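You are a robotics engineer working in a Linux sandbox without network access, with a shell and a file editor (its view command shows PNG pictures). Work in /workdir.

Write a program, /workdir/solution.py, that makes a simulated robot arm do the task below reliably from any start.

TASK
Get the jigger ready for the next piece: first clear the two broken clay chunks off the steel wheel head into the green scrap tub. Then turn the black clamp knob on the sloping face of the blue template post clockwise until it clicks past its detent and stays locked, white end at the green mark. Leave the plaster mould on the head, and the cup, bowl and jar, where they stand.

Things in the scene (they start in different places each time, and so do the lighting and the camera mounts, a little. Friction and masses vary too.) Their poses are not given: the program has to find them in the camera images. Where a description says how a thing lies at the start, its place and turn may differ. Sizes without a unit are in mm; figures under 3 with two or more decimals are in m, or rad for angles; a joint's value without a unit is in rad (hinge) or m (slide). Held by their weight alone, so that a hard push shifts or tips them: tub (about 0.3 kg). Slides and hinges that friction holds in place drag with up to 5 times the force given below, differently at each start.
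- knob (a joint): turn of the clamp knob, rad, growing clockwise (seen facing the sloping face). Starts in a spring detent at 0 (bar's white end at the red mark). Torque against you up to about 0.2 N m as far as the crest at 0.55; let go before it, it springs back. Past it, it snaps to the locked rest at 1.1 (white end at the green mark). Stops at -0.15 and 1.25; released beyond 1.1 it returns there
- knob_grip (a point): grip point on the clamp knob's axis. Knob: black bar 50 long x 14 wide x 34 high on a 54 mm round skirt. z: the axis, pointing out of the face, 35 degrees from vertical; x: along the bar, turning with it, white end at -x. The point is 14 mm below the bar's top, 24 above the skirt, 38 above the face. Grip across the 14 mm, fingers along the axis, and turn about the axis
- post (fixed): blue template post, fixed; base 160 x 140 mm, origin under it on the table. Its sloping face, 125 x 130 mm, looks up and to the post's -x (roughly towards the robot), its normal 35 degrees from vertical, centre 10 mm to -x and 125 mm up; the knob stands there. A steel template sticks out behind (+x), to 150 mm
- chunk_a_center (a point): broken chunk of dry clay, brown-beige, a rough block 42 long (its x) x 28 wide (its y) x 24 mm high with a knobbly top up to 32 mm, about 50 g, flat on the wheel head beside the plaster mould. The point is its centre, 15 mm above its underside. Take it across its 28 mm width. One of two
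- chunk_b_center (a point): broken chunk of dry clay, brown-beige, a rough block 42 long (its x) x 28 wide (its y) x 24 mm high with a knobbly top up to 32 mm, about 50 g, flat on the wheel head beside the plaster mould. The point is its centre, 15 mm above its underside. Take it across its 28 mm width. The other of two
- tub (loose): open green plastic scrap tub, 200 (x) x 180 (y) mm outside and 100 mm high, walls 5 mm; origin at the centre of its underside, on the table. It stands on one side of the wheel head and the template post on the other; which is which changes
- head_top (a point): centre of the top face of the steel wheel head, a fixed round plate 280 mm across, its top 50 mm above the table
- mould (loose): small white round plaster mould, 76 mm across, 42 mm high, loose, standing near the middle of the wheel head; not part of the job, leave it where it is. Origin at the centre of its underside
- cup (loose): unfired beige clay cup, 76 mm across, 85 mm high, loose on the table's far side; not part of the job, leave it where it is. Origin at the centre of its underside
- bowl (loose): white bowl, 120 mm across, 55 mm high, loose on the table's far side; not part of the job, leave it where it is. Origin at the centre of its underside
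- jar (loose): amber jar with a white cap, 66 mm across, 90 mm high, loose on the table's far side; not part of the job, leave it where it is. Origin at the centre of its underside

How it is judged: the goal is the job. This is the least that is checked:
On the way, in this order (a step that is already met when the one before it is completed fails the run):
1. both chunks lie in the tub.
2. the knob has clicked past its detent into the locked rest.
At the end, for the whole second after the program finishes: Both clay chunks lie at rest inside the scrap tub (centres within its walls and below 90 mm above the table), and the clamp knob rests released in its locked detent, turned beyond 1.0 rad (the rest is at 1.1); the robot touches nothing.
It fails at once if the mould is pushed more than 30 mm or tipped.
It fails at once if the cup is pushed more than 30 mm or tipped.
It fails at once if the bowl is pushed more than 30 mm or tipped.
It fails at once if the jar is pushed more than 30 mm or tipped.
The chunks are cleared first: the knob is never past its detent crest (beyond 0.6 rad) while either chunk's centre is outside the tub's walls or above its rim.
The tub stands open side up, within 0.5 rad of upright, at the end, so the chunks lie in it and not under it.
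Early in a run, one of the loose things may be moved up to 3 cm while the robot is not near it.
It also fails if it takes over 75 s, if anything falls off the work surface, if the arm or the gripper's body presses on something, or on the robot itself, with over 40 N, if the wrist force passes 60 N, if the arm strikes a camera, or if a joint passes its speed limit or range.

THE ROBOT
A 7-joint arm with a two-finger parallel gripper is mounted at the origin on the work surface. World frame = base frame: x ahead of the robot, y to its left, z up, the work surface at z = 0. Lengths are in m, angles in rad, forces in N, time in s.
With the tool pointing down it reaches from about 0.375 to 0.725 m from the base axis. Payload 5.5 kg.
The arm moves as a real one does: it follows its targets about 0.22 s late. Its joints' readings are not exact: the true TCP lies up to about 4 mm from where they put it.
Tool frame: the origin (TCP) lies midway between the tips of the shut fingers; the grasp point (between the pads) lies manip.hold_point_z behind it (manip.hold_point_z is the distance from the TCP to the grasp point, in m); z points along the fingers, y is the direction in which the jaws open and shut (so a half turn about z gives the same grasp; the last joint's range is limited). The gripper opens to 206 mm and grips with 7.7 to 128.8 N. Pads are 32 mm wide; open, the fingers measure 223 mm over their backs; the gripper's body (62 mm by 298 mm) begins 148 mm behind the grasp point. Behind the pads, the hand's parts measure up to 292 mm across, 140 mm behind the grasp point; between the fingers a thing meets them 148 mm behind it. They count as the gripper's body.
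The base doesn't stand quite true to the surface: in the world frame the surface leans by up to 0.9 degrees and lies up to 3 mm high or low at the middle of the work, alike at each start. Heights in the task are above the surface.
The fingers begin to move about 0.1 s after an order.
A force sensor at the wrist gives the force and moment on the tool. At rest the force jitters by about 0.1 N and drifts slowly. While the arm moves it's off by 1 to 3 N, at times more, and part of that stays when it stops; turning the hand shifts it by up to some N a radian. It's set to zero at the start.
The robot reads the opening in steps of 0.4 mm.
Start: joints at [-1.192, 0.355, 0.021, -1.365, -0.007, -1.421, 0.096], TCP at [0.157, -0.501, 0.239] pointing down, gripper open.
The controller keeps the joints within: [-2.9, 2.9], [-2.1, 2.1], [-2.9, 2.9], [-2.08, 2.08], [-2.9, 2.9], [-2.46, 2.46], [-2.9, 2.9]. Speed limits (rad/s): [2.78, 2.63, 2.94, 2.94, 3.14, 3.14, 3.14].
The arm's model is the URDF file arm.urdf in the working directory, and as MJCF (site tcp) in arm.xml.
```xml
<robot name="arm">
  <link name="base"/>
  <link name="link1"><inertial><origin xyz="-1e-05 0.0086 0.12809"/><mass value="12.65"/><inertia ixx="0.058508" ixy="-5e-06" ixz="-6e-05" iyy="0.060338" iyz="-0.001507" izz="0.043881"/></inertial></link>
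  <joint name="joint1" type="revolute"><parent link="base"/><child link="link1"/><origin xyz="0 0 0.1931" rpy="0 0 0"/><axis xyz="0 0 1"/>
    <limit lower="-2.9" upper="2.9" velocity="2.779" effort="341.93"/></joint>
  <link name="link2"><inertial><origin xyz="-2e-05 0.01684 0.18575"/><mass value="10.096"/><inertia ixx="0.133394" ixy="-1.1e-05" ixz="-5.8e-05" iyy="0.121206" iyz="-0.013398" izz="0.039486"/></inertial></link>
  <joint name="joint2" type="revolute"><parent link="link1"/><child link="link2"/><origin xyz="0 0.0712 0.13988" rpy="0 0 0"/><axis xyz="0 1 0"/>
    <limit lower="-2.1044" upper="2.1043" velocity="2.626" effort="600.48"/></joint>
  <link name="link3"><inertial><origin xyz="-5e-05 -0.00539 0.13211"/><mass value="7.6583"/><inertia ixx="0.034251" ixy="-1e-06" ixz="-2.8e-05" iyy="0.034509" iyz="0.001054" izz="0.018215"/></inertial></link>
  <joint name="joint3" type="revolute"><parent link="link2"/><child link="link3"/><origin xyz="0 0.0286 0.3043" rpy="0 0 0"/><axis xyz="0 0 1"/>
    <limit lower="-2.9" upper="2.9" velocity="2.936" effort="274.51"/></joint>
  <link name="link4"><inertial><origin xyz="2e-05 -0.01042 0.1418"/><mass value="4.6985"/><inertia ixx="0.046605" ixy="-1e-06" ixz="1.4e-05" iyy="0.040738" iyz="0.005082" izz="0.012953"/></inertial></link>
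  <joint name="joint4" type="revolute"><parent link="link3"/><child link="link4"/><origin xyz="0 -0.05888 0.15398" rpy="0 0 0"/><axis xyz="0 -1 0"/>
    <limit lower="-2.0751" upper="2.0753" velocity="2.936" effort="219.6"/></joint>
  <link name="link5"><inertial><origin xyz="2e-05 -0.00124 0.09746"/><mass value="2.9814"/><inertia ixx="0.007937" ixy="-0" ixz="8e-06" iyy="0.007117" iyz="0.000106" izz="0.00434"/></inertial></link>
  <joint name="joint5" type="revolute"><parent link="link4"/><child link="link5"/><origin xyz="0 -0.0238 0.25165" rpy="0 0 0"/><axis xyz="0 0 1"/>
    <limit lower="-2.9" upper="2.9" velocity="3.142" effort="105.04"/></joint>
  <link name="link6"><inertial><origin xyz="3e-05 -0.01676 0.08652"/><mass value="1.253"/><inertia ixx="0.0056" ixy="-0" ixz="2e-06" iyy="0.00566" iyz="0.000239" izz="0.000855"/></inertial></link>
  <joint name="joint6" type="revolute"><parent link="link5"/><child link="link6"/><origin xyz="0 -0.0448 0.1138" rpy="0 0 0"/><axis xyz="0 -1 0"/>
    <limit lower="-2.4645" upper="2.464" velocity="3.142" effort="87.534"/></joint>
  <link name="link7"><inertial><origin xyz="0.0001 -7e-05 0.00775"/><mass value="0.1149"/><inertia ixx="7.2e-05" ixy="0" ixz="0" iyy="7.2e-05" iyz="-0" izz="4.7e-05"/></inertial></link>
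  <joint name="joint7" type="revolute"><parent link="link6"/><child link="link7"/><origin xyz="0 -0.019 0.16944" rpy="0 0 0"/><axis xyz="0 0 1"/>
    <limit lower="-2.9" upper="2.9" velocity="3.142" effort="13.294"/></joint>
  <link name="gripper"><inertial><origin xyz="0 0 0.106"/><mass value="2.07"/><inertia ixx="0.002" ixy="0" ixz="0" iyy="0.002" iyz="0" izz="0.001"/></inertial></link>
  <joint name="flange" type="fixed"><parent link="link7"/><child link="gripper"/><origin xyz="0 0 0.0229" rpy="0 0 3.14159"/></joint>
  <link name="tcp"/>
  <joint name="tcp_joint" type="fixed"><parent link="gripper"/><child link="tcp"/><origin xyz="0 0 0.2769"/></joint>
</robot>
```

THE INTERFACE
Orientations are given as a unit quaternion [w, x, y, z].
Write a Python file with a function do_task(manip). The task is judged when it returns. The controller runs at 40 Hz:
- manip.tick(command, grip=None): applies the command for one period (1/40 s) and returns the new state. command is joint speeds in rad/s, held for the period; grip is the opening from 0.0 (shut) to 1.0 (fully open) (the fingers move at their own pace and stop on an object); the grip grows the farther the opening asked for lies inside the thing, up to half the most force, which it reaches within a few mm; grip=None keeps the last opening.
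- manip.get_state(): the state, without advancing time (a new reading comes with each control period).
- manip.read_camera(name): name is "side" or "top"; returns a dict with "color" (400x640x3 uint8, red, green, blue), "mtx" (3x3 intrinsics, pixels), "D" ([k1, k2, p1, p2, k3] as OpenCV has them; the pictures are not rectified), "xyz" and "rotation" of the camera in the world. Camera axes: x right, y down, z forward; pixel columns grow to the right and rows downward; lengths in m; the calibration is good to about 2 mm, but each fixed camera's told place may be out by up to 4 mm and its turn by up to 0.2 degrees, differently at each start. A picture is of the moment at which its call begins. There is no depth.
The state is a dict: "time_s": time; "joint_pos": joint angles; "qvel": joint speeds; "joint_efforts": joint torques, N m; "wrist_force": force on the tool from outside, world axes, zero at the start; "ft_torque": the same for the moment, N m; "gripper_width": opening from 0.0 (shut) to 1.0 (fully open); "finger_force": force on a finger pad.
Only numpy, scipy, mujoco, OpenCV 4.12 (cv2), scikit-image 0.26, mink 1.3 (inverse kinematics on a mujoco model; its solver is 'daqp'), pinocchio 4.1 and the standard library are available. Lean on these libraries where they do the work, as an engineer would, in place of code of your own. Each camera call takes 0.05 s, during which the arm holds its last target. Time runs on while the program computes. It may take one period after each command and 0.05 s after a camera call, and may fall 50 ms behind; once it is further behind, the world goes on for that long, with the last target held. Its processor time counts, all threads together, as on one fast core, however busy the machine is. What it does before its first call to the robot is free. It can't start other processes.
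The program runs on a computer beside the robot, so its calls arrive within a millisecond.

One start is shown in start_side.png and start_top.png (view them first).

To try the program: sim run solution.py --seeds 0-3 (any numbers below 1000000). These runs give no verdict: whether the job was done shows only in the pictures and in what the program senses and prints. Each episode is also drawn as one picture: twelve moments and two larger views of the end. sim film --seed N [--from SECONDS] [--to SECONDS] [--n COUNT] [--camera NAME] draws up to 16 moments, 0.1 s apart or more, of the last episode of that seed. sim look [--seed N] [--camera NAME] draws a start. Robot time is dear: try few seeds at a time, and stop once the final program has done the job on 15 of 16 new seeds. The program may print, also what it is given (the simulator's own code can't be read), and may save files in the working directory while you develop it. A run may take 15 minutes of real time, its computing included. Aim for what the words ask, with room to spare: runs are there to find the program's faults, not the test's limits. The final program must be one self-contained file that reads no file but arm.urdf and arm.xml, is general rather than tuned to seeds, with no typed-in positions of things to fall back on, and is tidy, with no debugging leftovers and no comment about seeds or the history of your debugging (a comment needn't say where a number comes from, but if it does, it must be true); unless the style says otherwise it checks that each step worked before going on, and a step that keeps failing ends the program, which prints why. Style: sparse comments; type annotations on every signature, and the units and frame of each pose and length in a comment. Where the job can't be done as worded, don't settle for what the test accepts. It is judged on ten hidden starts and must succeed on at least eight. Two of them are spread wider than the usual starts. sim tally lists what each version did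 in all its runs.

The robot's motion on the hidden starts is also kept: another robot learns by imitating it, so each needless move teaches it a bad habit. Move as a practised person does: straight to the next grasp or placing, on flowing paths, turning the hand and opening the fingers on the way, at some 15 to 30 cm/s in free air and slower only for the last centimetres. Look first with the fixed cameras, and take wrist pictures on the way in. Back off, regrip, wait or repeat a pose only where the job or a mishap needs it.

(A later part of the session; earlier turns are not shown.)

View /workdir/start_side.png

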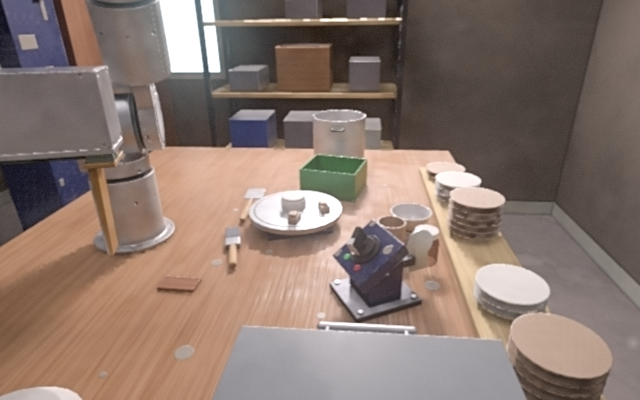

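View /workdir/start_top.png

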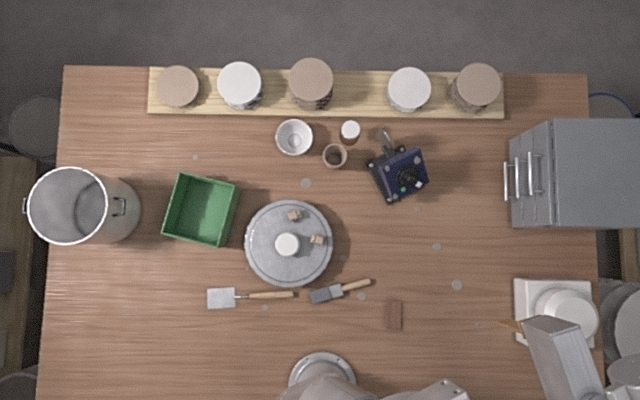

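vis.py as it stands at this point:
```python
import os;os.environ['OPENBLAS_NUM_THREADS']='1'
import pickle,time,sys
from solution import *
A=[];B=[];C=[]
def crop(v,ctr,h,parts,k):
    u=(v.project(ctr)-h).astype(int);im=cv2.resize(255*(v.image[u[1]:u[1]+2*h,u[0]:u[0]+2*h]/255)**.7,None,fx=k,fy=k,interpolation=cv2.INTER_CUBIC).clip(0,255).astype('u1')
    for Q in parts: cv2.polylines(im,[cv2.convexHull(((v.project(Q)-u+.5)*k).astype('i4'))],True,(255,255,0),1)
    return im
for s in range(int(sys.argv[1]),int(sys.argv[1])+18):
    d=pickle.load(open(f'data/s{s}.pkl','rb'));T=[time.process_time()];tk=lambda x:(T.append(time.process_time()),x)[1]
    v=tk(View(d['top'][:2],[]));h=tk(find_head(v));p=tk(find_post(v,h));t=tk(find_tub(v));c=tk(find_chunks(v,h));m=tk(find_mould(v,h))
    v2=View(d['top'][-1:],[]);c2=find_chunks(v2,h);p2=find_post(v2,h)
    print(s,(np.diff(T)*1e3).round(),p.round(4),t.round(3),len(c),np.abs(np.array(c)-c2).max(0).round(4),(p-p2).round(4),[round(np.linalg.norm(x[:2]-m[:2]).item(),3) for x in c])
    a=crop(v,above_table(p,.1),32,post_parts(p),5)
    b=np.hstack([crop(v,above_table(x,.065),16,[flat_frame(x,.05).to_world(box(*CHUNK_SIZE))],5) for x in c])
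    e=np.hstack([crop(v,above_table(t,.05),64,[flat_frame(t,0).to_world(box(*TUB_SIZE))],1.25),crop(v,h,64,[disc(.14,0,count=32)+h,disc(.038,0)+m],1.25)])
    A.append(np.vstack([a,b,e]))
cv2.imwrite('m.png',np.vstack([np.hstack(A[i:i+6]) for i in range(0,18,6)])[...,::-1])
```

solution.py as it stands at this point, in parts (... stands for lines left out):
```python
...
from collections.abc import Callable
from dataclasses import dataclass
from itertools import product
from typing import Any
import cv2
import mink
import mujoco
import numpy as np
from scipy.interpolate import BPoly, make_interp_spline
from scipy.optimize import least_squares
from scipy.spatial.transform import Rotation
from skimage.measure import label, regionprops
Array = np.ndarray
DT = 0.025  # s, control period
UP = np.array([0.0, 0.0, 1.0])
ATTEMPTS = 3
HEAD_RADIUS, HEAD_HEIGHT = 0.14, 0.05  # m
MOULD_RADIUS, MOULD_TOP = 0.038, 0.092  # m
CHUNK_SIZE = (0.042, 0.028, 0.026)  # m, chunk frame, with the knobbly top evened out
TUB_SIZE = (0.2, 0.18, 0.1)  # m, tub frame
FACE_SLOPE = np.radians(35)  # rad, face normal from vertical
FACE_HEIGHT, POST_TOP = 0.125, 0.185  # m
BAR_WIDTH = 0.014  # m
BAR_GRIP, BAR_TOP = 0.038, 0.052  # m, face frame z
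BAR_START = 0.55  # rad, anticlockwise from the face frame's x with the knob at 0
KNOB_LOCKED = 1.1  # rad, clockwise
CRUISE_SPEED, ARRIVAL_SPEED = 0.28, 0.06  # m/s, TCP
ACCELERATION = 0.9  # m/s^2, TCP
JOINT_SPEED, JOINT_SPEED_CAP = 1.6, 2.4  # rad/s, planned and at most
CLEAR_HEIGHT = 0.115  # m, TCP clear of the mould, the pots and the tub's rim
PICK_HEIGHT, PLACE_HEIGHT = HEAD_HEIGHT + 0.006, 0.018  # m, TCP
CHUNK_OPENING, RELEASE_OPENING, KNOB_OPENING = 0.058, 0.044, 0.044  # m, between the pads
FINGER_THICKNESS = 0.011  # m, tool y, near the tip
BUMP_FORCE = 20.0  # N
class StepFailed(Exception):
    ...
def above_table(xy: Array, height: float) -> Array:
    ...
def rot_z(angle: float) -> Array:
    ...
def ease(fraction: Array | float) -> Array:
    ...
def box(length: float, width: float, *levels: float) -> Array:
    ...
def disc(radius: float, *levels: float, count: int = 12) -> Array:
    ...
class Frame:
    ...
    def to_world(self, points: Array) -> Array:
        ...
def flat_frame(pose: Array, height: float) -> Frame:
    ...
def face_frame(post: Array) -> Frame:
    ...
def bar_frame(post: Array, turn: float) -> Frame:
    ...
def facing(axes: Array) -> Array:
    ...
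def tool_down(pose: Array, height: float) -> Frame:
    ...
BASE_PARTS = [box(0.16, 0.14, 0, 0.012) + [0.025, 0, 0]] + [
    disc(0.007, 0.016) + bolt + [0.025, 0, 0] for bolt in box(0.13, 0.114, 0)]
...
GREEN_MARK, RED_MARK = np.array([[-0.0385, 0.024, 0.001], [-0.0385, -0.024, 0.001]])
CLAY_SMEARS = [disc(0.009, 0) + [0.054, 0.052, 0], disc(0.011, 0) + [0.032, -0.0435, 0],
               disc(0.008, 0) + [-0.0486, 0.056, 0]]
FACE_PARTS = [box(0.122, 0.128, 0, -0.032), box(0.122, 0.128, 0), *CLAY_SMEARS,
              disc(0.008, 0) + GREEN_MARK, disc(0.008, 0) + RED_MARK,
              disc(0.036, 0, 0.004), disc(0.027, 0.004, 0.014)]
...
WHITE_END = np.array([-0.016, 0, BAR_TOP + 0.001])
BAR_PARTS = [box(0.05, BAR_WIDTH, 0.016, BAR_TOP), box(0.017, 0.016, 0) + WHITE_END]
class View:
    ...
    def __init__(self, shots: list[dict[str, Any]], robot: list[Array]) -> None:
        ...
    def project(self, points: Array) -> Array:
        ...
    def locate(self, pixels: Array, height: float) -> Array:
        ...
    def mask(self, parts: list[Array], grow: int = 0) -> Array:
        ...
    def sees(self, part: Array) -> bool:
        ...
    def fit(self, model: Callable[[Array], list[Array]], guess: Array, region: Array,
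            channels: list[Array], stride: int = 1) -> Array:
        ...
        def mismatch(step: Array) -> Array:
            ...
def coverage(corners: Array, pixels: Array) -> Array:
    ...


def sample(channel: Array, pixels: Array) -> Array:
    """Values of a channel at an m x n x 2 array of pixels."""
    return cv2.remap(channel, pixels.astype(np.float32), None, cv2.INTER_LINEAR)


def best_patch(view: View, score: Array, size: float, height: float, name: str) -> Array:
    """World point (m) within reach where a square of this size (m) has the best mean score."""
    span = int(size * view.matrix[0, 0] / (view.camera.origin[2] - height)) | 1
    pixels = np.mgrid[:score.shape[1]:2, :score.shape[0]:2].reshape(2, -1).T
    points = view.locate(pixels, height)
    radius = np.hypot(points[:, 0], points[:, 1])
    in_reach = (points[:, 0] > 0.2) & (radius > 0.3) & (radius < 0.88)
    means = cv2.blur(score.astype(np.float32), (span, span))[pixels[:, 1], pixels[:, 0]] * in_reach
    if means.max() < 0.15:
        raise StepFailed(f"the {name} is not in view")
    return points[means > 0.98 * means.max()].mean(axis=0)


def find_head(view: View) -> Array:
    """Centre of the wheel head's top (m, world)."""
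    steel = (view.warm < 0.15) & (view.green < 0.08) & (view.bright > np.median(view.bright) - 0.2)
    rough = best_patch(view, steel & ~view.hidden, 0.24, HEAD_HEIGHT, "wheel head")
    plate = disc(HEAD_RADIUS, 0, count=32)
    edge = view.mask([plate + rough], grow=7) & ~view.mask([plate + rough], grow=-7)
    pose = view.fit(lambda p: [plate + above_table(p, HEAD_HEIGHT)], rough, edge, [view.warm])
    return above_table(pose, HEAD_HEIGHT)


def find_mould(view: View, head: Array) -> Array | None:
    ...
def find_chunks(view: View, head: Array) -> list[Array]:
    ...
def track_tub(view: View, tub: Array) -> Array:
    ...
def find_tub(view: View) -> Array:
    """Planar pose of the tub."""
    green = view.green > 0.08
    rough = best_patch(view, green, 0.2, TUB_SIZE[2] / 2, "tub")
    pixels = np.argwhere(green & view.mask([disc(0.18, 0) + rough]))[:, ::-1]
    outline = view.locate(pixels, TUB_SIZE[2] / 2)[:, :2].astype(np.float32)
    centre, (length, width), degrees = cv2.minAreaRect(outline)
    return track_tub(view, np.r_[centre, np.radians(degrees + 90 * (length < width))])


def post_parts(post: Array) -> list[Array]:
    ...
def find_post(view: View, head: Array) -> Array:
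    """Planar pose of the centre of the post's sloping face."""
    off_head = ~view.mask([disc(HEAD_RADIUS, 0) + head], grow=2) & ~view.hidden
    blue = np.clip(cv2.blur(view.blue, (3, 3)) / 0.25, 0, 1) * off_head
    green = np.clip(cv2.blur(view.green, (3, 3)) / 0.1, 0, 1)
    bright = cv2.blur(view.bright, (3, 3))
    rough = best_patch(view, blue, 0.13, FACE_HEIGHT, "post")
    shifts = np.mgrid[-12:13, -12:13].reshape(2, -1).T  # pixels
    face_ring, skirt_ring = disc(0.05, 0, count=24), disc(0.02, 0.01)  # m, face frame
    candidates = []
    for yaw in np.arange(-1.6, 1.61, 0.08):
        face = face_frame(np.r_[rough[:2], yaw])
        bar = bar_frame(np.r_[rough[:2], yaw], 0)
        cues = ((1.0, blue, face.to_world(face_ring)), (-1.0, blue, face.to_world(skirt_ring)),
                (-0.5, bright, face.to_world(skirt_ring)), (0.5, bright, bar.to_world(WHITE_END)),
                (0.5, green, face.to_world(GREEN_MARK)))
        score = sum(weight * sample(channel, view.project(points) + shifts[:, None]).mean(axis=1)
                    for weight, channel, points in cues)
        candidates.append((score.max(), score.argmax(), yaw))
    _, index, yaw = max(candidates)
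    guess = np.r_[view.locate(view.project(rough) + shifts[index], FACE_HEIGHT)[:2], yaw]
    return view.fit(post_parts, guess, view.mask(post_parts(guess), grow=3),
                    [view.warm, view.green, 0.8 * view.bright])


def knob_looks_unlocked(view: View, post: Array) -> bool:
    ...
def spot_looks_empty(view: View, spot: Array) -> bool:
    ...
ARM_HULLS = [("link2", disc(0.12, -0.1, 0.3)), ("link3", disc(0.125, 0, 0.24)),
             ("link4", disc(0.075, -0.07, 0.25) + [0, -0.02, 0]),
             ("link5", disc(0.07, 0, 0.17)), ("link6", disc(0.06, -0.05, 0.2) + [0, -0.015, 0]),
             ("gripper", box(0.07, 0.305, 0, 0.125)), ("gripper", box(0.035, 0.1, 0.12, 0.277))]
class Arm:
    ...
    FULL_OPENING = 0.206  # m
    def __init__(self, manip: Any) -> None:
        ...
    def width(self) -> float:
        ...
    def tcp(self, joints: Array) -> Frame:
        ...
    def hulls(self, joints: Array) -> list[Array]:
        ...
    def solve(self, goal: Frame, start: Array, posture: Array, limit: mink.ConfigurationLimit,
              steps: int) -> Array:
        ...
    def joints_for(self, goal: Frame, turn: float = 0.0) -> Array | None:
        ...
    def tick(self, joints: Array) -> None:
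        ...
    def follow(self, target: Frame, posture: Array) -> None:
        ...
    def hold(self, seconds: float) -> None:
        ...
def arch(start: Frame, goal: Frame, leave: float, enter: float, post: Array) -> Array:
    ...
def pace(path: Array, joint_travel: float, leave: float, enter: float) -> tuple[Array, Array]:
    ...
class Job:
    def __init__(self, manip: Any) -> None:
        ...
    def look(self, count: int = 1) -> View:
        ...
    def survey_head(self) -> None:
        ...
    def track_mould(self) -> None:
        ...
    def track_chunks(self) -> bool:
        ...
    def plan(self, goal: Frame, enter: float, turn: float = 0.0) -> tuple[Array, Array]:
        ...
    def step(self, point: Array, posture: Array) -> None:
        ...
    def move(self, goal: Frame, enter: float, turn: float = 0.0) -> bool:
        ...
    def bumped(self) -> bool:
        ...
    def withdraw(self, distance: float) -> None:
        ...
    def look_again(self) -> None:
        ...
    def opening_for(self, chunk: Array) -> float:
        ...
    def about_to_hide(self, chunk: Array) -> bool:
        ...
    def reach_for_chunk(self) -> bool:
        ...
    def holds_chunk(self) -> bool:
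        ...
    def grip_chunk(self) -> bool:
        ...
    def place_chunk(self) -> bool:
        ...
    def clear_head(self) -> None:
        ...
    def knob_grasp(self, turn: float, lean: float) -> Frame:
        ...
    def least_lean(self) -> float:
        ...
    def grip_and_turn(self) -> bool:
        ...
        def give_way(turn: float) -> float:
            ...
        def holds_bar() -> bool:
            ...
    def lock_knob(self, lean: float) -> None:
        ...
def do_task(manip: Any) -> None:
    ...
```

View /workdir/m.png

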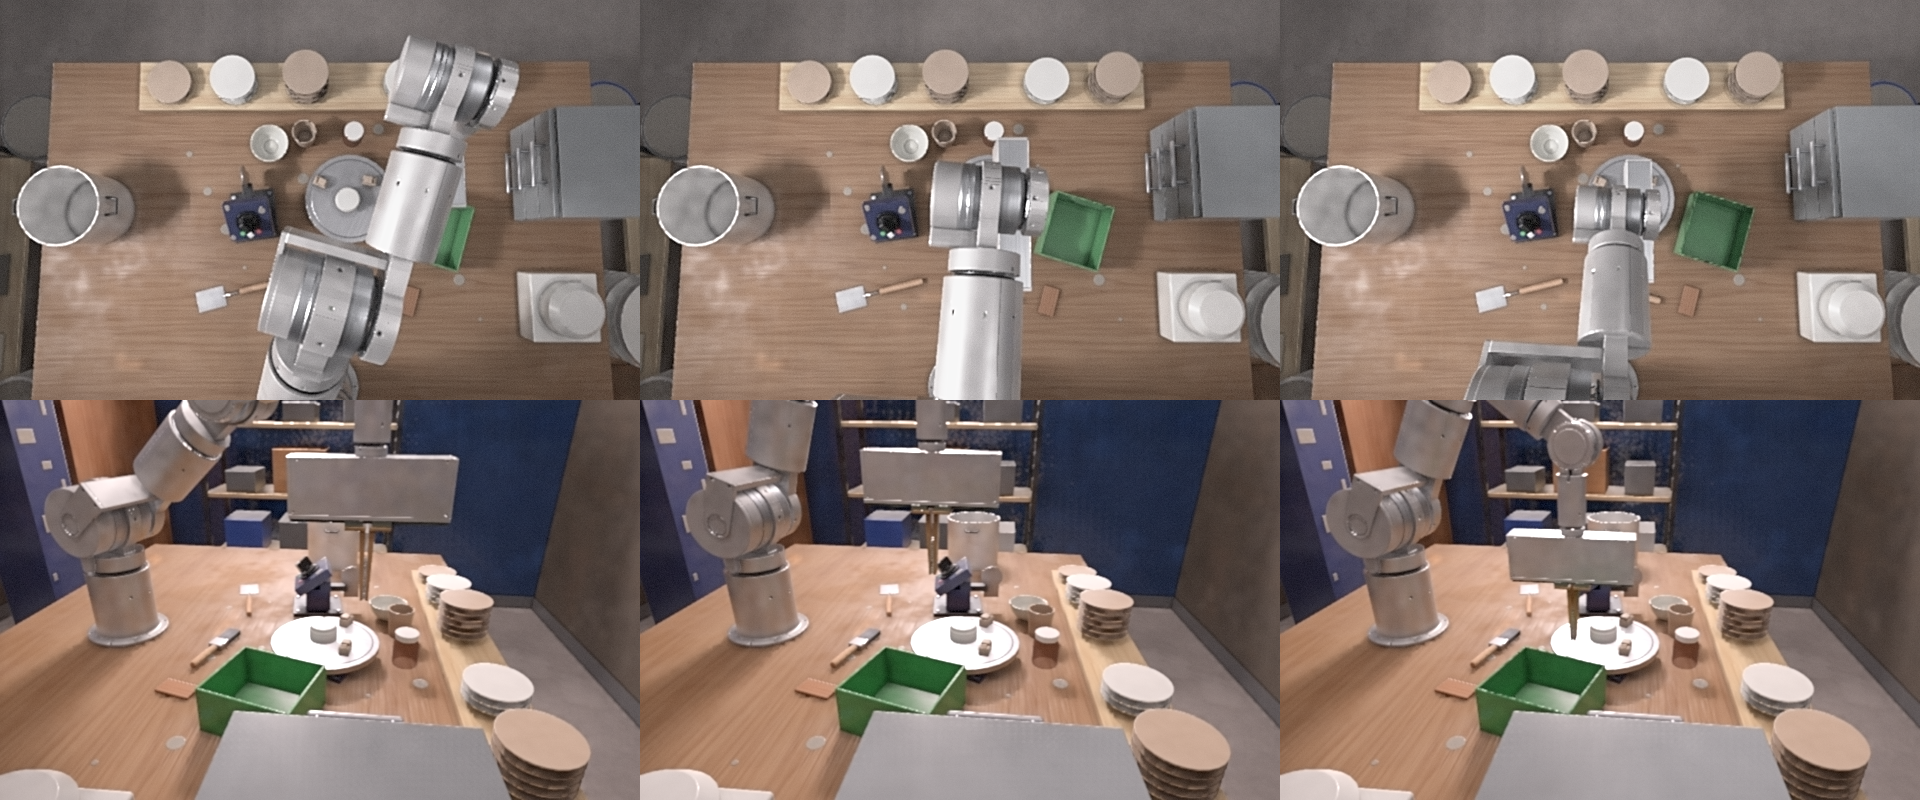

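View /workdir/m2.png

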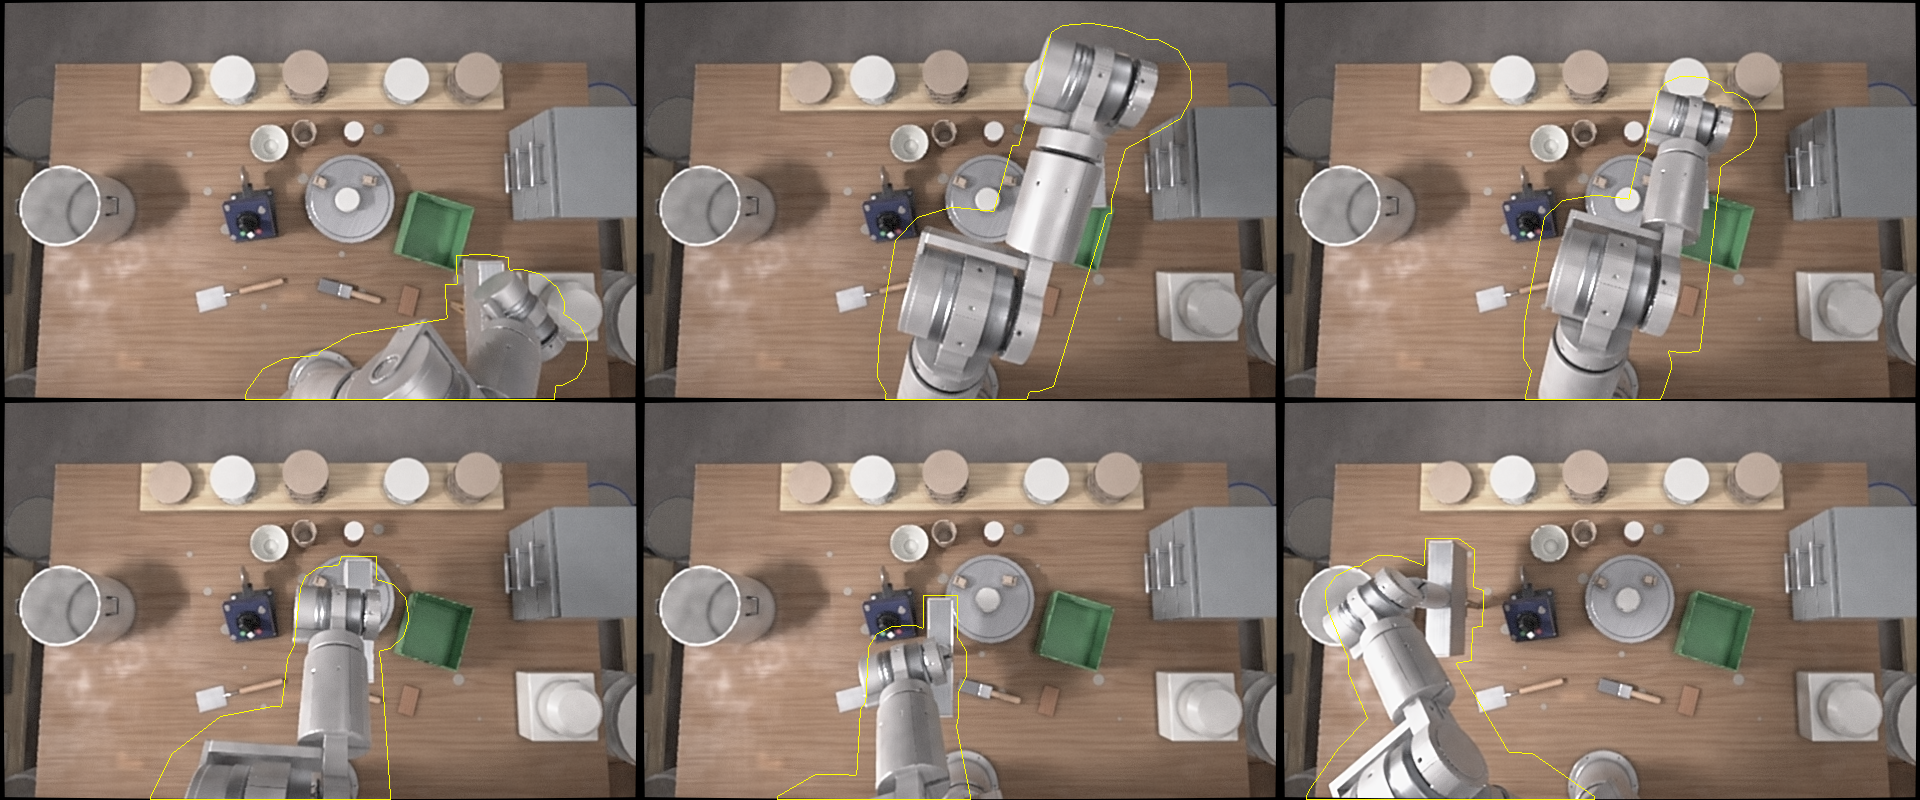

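```bash
cd /workdir; cat > dbg.py <<'E'
import pickle
from solution import *
for s in range(18):
    d=pickle.load(open(f'data/s{s}.pkl','rb'));view=View(d['top'][:2],[])
    steel = (view.warm < 0.15) & (view.green < 0.08) & (view.bright > np.median(view.bright) - 0.2)
    r=best_patch(view,steel,.24,.05,'');h=find_head(view)
    pl=view.mask([disc(.14,0,count=32)+h],grow=-2)
    print(s,r.round(3),h.round(3),np.median(view.warm[pl]).round(2),(np.median(view.bright[pl])-np.median(view.bright)).round(2),[(int(b.area),round(b.axis_minor_length,1)) for b in regionprops(label(pl&(view.warm>np.median(view.warm[pl])+.16))) if b.area>8])
E
python dbg.py
```

```text
0 [ 0.223 -0.725  0.047] [ 0.207 -0.754  0.053] 0.03 0.2 [(56, 4.8), (240, 9.3)]
1 [ 0.225 -0.719  0.047] [ 0.207 -0.751  0.053] 0.03 0.23 [(67, 5.3), (241, 9.3)]
2 [ 0.333 -0.475  0.047] [ 0.312 -0.453  0.051] 0.35 -0.05 []
3 [ 0.226 -0.731  0.047] [ 0.206 -0.761  0.053] 0.03 0.21 [(61, 5.2), (246, 9.7)]
4 [ 0.218 -0.725  0.047] [ 0.206 -0.744  0.053] 0.04 0.21 [(58, 4.4), (230, 9.6), (15, 1.6)]
5 [ 0.223 -0.724  0.047] [ 0.205 -0.758  0.053] 0.02 0.07 [(58, 5.2), (163, 6.9)]
6 [ 0.512 -0.001  0.047] [ 0.513 -0.     0.047] -0.01 0.43 [(19, 3.9), (19, 3.8)]
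7 [ 0.223 -0.731  0.047] [ 0.205 -0.759  0.053] 0.03 0.13 [(66, 5.1), (9, 1.7), (259, 9.6)]
8 [ 0.421 -0.171  0.047] [ 0.481 -0.151  0.048] -0.01 -0.02 [(214, 11.9), (1719, 36.8), (17, 3.7)]
9 [ 0.228 -0.725  0.047] [ 0.21  -0.755  0.053] 0.04 0.05 [(66, 5.4), (249, 9.7)]
10 [ 0.313 -0.551  0.047] [ 0.225 -0.744  0.053] 0.03 0.22 [(59, 3.3), (84, 6.1), (12, 1.7), (153, 8.7)]
11 [ 0.221 -0.729  0.047] [ 0.21  -0.749  0.053] 0.03 0.09 [(64, 4.6), (239, 9.7)]
12 [ 0.226 -0.721  0.047] [ 0.211 -0.753  0.053] 0.03 0.06 [(70, 5.7), (191, 8.3)]
13 [ 0.298 -0.489  0.047] [ 0.292 -0.457  0.051] 0.34 -0.08 []
14 [ 0.433 -0.066  0.047] [ 0.434 -0.116  0.048] 0.36 -0.02 []
15 [ 0.324 -0.506  0.047] [ 0.331 -0.587  0.052] 0.37 -0.08 []
16 [ 0.224 -0.73   0.047] [ 0.212 -0.746  0.053] 0.02 0.09 [(60, 4.3), (224, 10.0), (9, 1.3)]
17 [ 0.486 -0.115  0.047] [ 0.488 -0.117  0.048] -0.01 0.16 [(33, 5.4), (36, 5.1)]
```

```bash
cd /workdir; python - <<'E'
s=open('solution.py').read()
a=s.index('def best_patch');b=s.index('def find_head')
s=s[:a]+'''def best_patch(view: View, score: Array, size: float, height: float, name: str) -> Array:
    """World point (m) ahead of the arm where a disc `size` m across scores most above its rim."""
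    radius = 0.5 * size * view.matrix[0, 0] / (view.camera.origin[2] - height)  # pixels
    span = int(1.3 * radius)
    distance = np.hypot(*np.mgrid[-span:span + 1, -span:span + 1])
    inside, rim = distance <= radius, (distance > radius) & (distance <= span)
    contrast = cv2.filter2D(score.astype(np.float32), -1,
                            inside / inside.sum() - 0.5 * rim / rim.sum())
    pixels = np.argwhere(contrast > 0.1)[:, ::-1]
    points = view.locate(pixels, height)
    ahead = ((np.abs(np.hypot(points[:, 0], points[:, 1]) - 0.6) < 0.3)
             & (np.abs(np.arctan2(points[:, 1], points[:, 0])) < 1.05))
    if not ahead.any():
        raise StepFailed(f"the {name} is not in view")
    return points[ahead][contrast[pixels[ahead, 1], pixels[ahead, 0]].argmax()]


'''+s[b:]
s=s.replace("steel & ~view.hidden, 0.24,","steel & ~view.hidden, 2 * HEAD_RADIUS,").replace("+ 0.16))","+ 0.08))").replace("green, 0.2, TUB","green, 0.23, TUB").replace("blue, 0.13, FACE","blue, 0.14, FACE")
open('solution.py','w').write(s)
E
sed -i 's/+.16/+.08/;s/steel,.24/steel,.28/' dbg.py; python dbg.py; rm m.png; python vis.py 0
```

View /workdir/m.png

```text
0 [ 0.583 -0.083  0.047] [ 0.585 -0.085  0.048] -0.01 0.32 [(159, 12.6), (157, 12.3)]
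1 [0.618 0.027 0.047] [0.618 0.028 0.047] -0.02 0.43 [(159, 12.5), (144, 11.4)]
2 [ 0.494 -0.085  0.047] [ 0.494 -0.085  0.048] -0.01 0.23 [(149, 12.1), (137, 10.5)]
3 [ 0.556 -0.002  0.047] [ 0.557 -0.002  0.047] 0.0 0.28 [(144, 11.2), (140, 10.8)]
4 [0.516 0.073 0.047] [0.516 0.074 0.046] -0.02 0.3 [(150, 12.0), (138, 11.3)]
5 [0.49  0.079 0.047] [0.491 0.077 0.046] -0.02 0.18 [(147, 12.0), (155, 12.1)]
6 [ 0.512 -0.     0.047] [ 0.513 -0.     0.047] -0.01 0.43 [(144, 12.5), (134, 11.2)]
7 [0.649 0.042 0.047] [0.653 0.044 0.047] -0.0 0.2 [(162, 13.0), (160, 12.3)]
8 [0.483 0.006 0.047] [0.486 0.004 0.047] -0.04 0.43 [(144, 11.1), (143, 12.1)]
9 [0.522 0.02  0.047] [0.523 0.02  0.047] -0.01 0.21 [(152, 12.0), (145, 11.4)]
10 [ 0.584 -0.03   0.047] [ 0.585 -0.031  0.047] -0.03 0.24 [(154, 11.8), (151, 12.0)]
11 [ 0.49  -0.081  0.047] [ 0.492 -0.083  0.048] -0.0 0.3 [(137, 11.6), (153, 12.8)]
12 [0.607 0.03  0.047] [0.606 0.029 0.047] -0.01 0.27 [(130, 11.4), (163, 13.3)]
13 [0.462 0.053 0.047] [0.461 0.053 0.047] -0.01 0.36 [(133, 10.8), (141, 11.4)]
14 [0.485 0.105 0.047] [0.485 0.103 0.046] -0.03 0.35 [(146, 11.7), (147, 11.7)]
15 [0.584 0.083 0.047] [0.586 0.083 0.046] 0.01 0.48 [(129, 10.7), (112, 9.8)]
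16 [ 0.573 -0.093  0.047] [ 0.574 -0.093  0.048] -0.01 0.23 [(139, 11.5), (162, 12.6)]
17 [ 0.488 -0.115  0.047] [ 0.488 -0.117  0.048] -0.01 0.16 [(155, 12.3), (147, 11.3)]
0 [ 19.  34. 124.  24.  33.   2.] [0.5121 0.2194 0.1231] [ 0.48  -0.323  1.177] 2 [0.     0.0001 0.001 ] [ 0.     -0.     -0.0001] [0.102, 0.095]
1 [18. 24. 69. 15. 13.  2.] [0.5754 0.3438 0.3823] [ 0.402 -0.264  0.019] 2 [0.0002 0.0001 0.0035] [-0.     -0.      0.0001] [0.108, 0.115]
2 [ 13.  28. 140.  24.  14.   2.] [ 0.4415  0.3412 -0.4722] [ 0.576 -0.405  1.289] 2 [0.0001 0.0005 0.0398] [-0.      0.      0.0005] [0.084, 0.104]
3 [ 10.  24. 108.  16.  16.   2.] [ 0.4583  0.2694 -0.5073] [ 0.613 -0.275  0.001] 2 [0.0001 0.     0.0025] [-0.     -0.      0.0003] [0.092, 0.111]
4 [10. 25. 76. 16. 11.  2.] [ 0.4728  0.3425 -0.0421] [ 0.527 -0.214  3.116] 2 [0.0002 0.0001 0.0535] [-0.     -0.0002 -0.0027] [0.087, 0.091]
5 [11. 29. 87. 14. 17.  2.] [ 0.5915 -0.1986  0.1378] [0.466 0.369 2.968] 2 [0.     0.0003 0.0223] [0.     0.     0.0007] [0.095, 0.1]
6 [10. 23. 64. 15. 15.  2.] [ 0.6199 -0.2657  0.0376] [0.494 0.276 0.228] 2 [0.     0.0001 0.0029] [ 0.     -0.     -0.0003] [0.11, 0.088]
7 [10. 27. 87. 15. 21.  2.] [ 0.5993  0.3483 -0.0632] [ 0.509 -0.354  3.01 ] 2 [0.     0.     0.0005] [0.     0.     0.0005] [0.101, 0.094]
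8 [10. 26. 82. 14. 11.  2.] [ 0.524  -0.2177  0.1081] [0.401 0.352 2.994] 2 [0.0002 0.0003 0.0339] [-0.0001  0.      0.0012] [0.109, 0.08]
9 [ 9. 26. 81. 17. 16.  2.] [ 0.5161 -0.2828  0.6503] [0.615 0.306 0.085] 2 [0.0001 0.0001 0.0071] [-0.      0.      0.0002] [0.098, 0.082]
10 [  9.  26. 104.  25.  16.   2.] [0.6223 0.2839 0.3737] [ 0.51  -0.305  1.48 ] 2 [0.0001 0.0001 0.0049] [-0.      0.     -0.0001] [0.094, 0.106]
11 [11. 27. 83. 18. 15.  2.] [ 0.4938 -0.3111 -0.5496] [ 0.611  0.28  -0.003] 2 [0.0001 0.0001 0.0009] [ 0.     -0.0001 -0.0011] [0.084, 0.111]
12 [13. 25. 89. 16. 20.  2.] [0.5312 0.3966 0.1797] [ 0.572 -0.28   0.019] 2 [0.0002 0.     0.0031] [ 0.     -0.      0.0001] [0.094, 0.086]
13 [11. 25. 65. 19. 19.  2.] [ 0.4992 -0.3296 -0.1538] [0.586 0.383 0.253] 2 [0.0002 0.0001 0.0277] [-0.     -0.     -0.0004] [0.09, 0.093]
14 [14. 31. 87. 18. 16.  2.] [ 0.4666 -0.4106  0.2624] [0.466 0.381 2.852] 2 [0.0002 0.     0.0292] [0.     0.     0.0001] [0.105, 0.103]
15 [ 9. 28. 75. 25. 18.  2.] [ 0.5377 -0.3545  0.1876] [0.559 0.425 2.99 ] 2 [0.0003 0.0002 0.0065] [-0. -0.  0.] [0.098, 0.105]
16 [  9.  29. 108.  28.  20.   2.] [ 0.4489  0.3516 -0.0513] [ 0.454 -0.399  1.623] 2 [0.0002 0.0004 0.0551] [0.0001 0.     0.0004] [0.083, 0.114]
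17 [ 9. 28. 78. 16. 15.  2.] [ 0.5287 -0.3538 -0.0382] [0.449 0.241 0.069] 2 [0.     0.0001 0.0029] [ 0.     -0.      0.0005] [0.091, 0.092]
```

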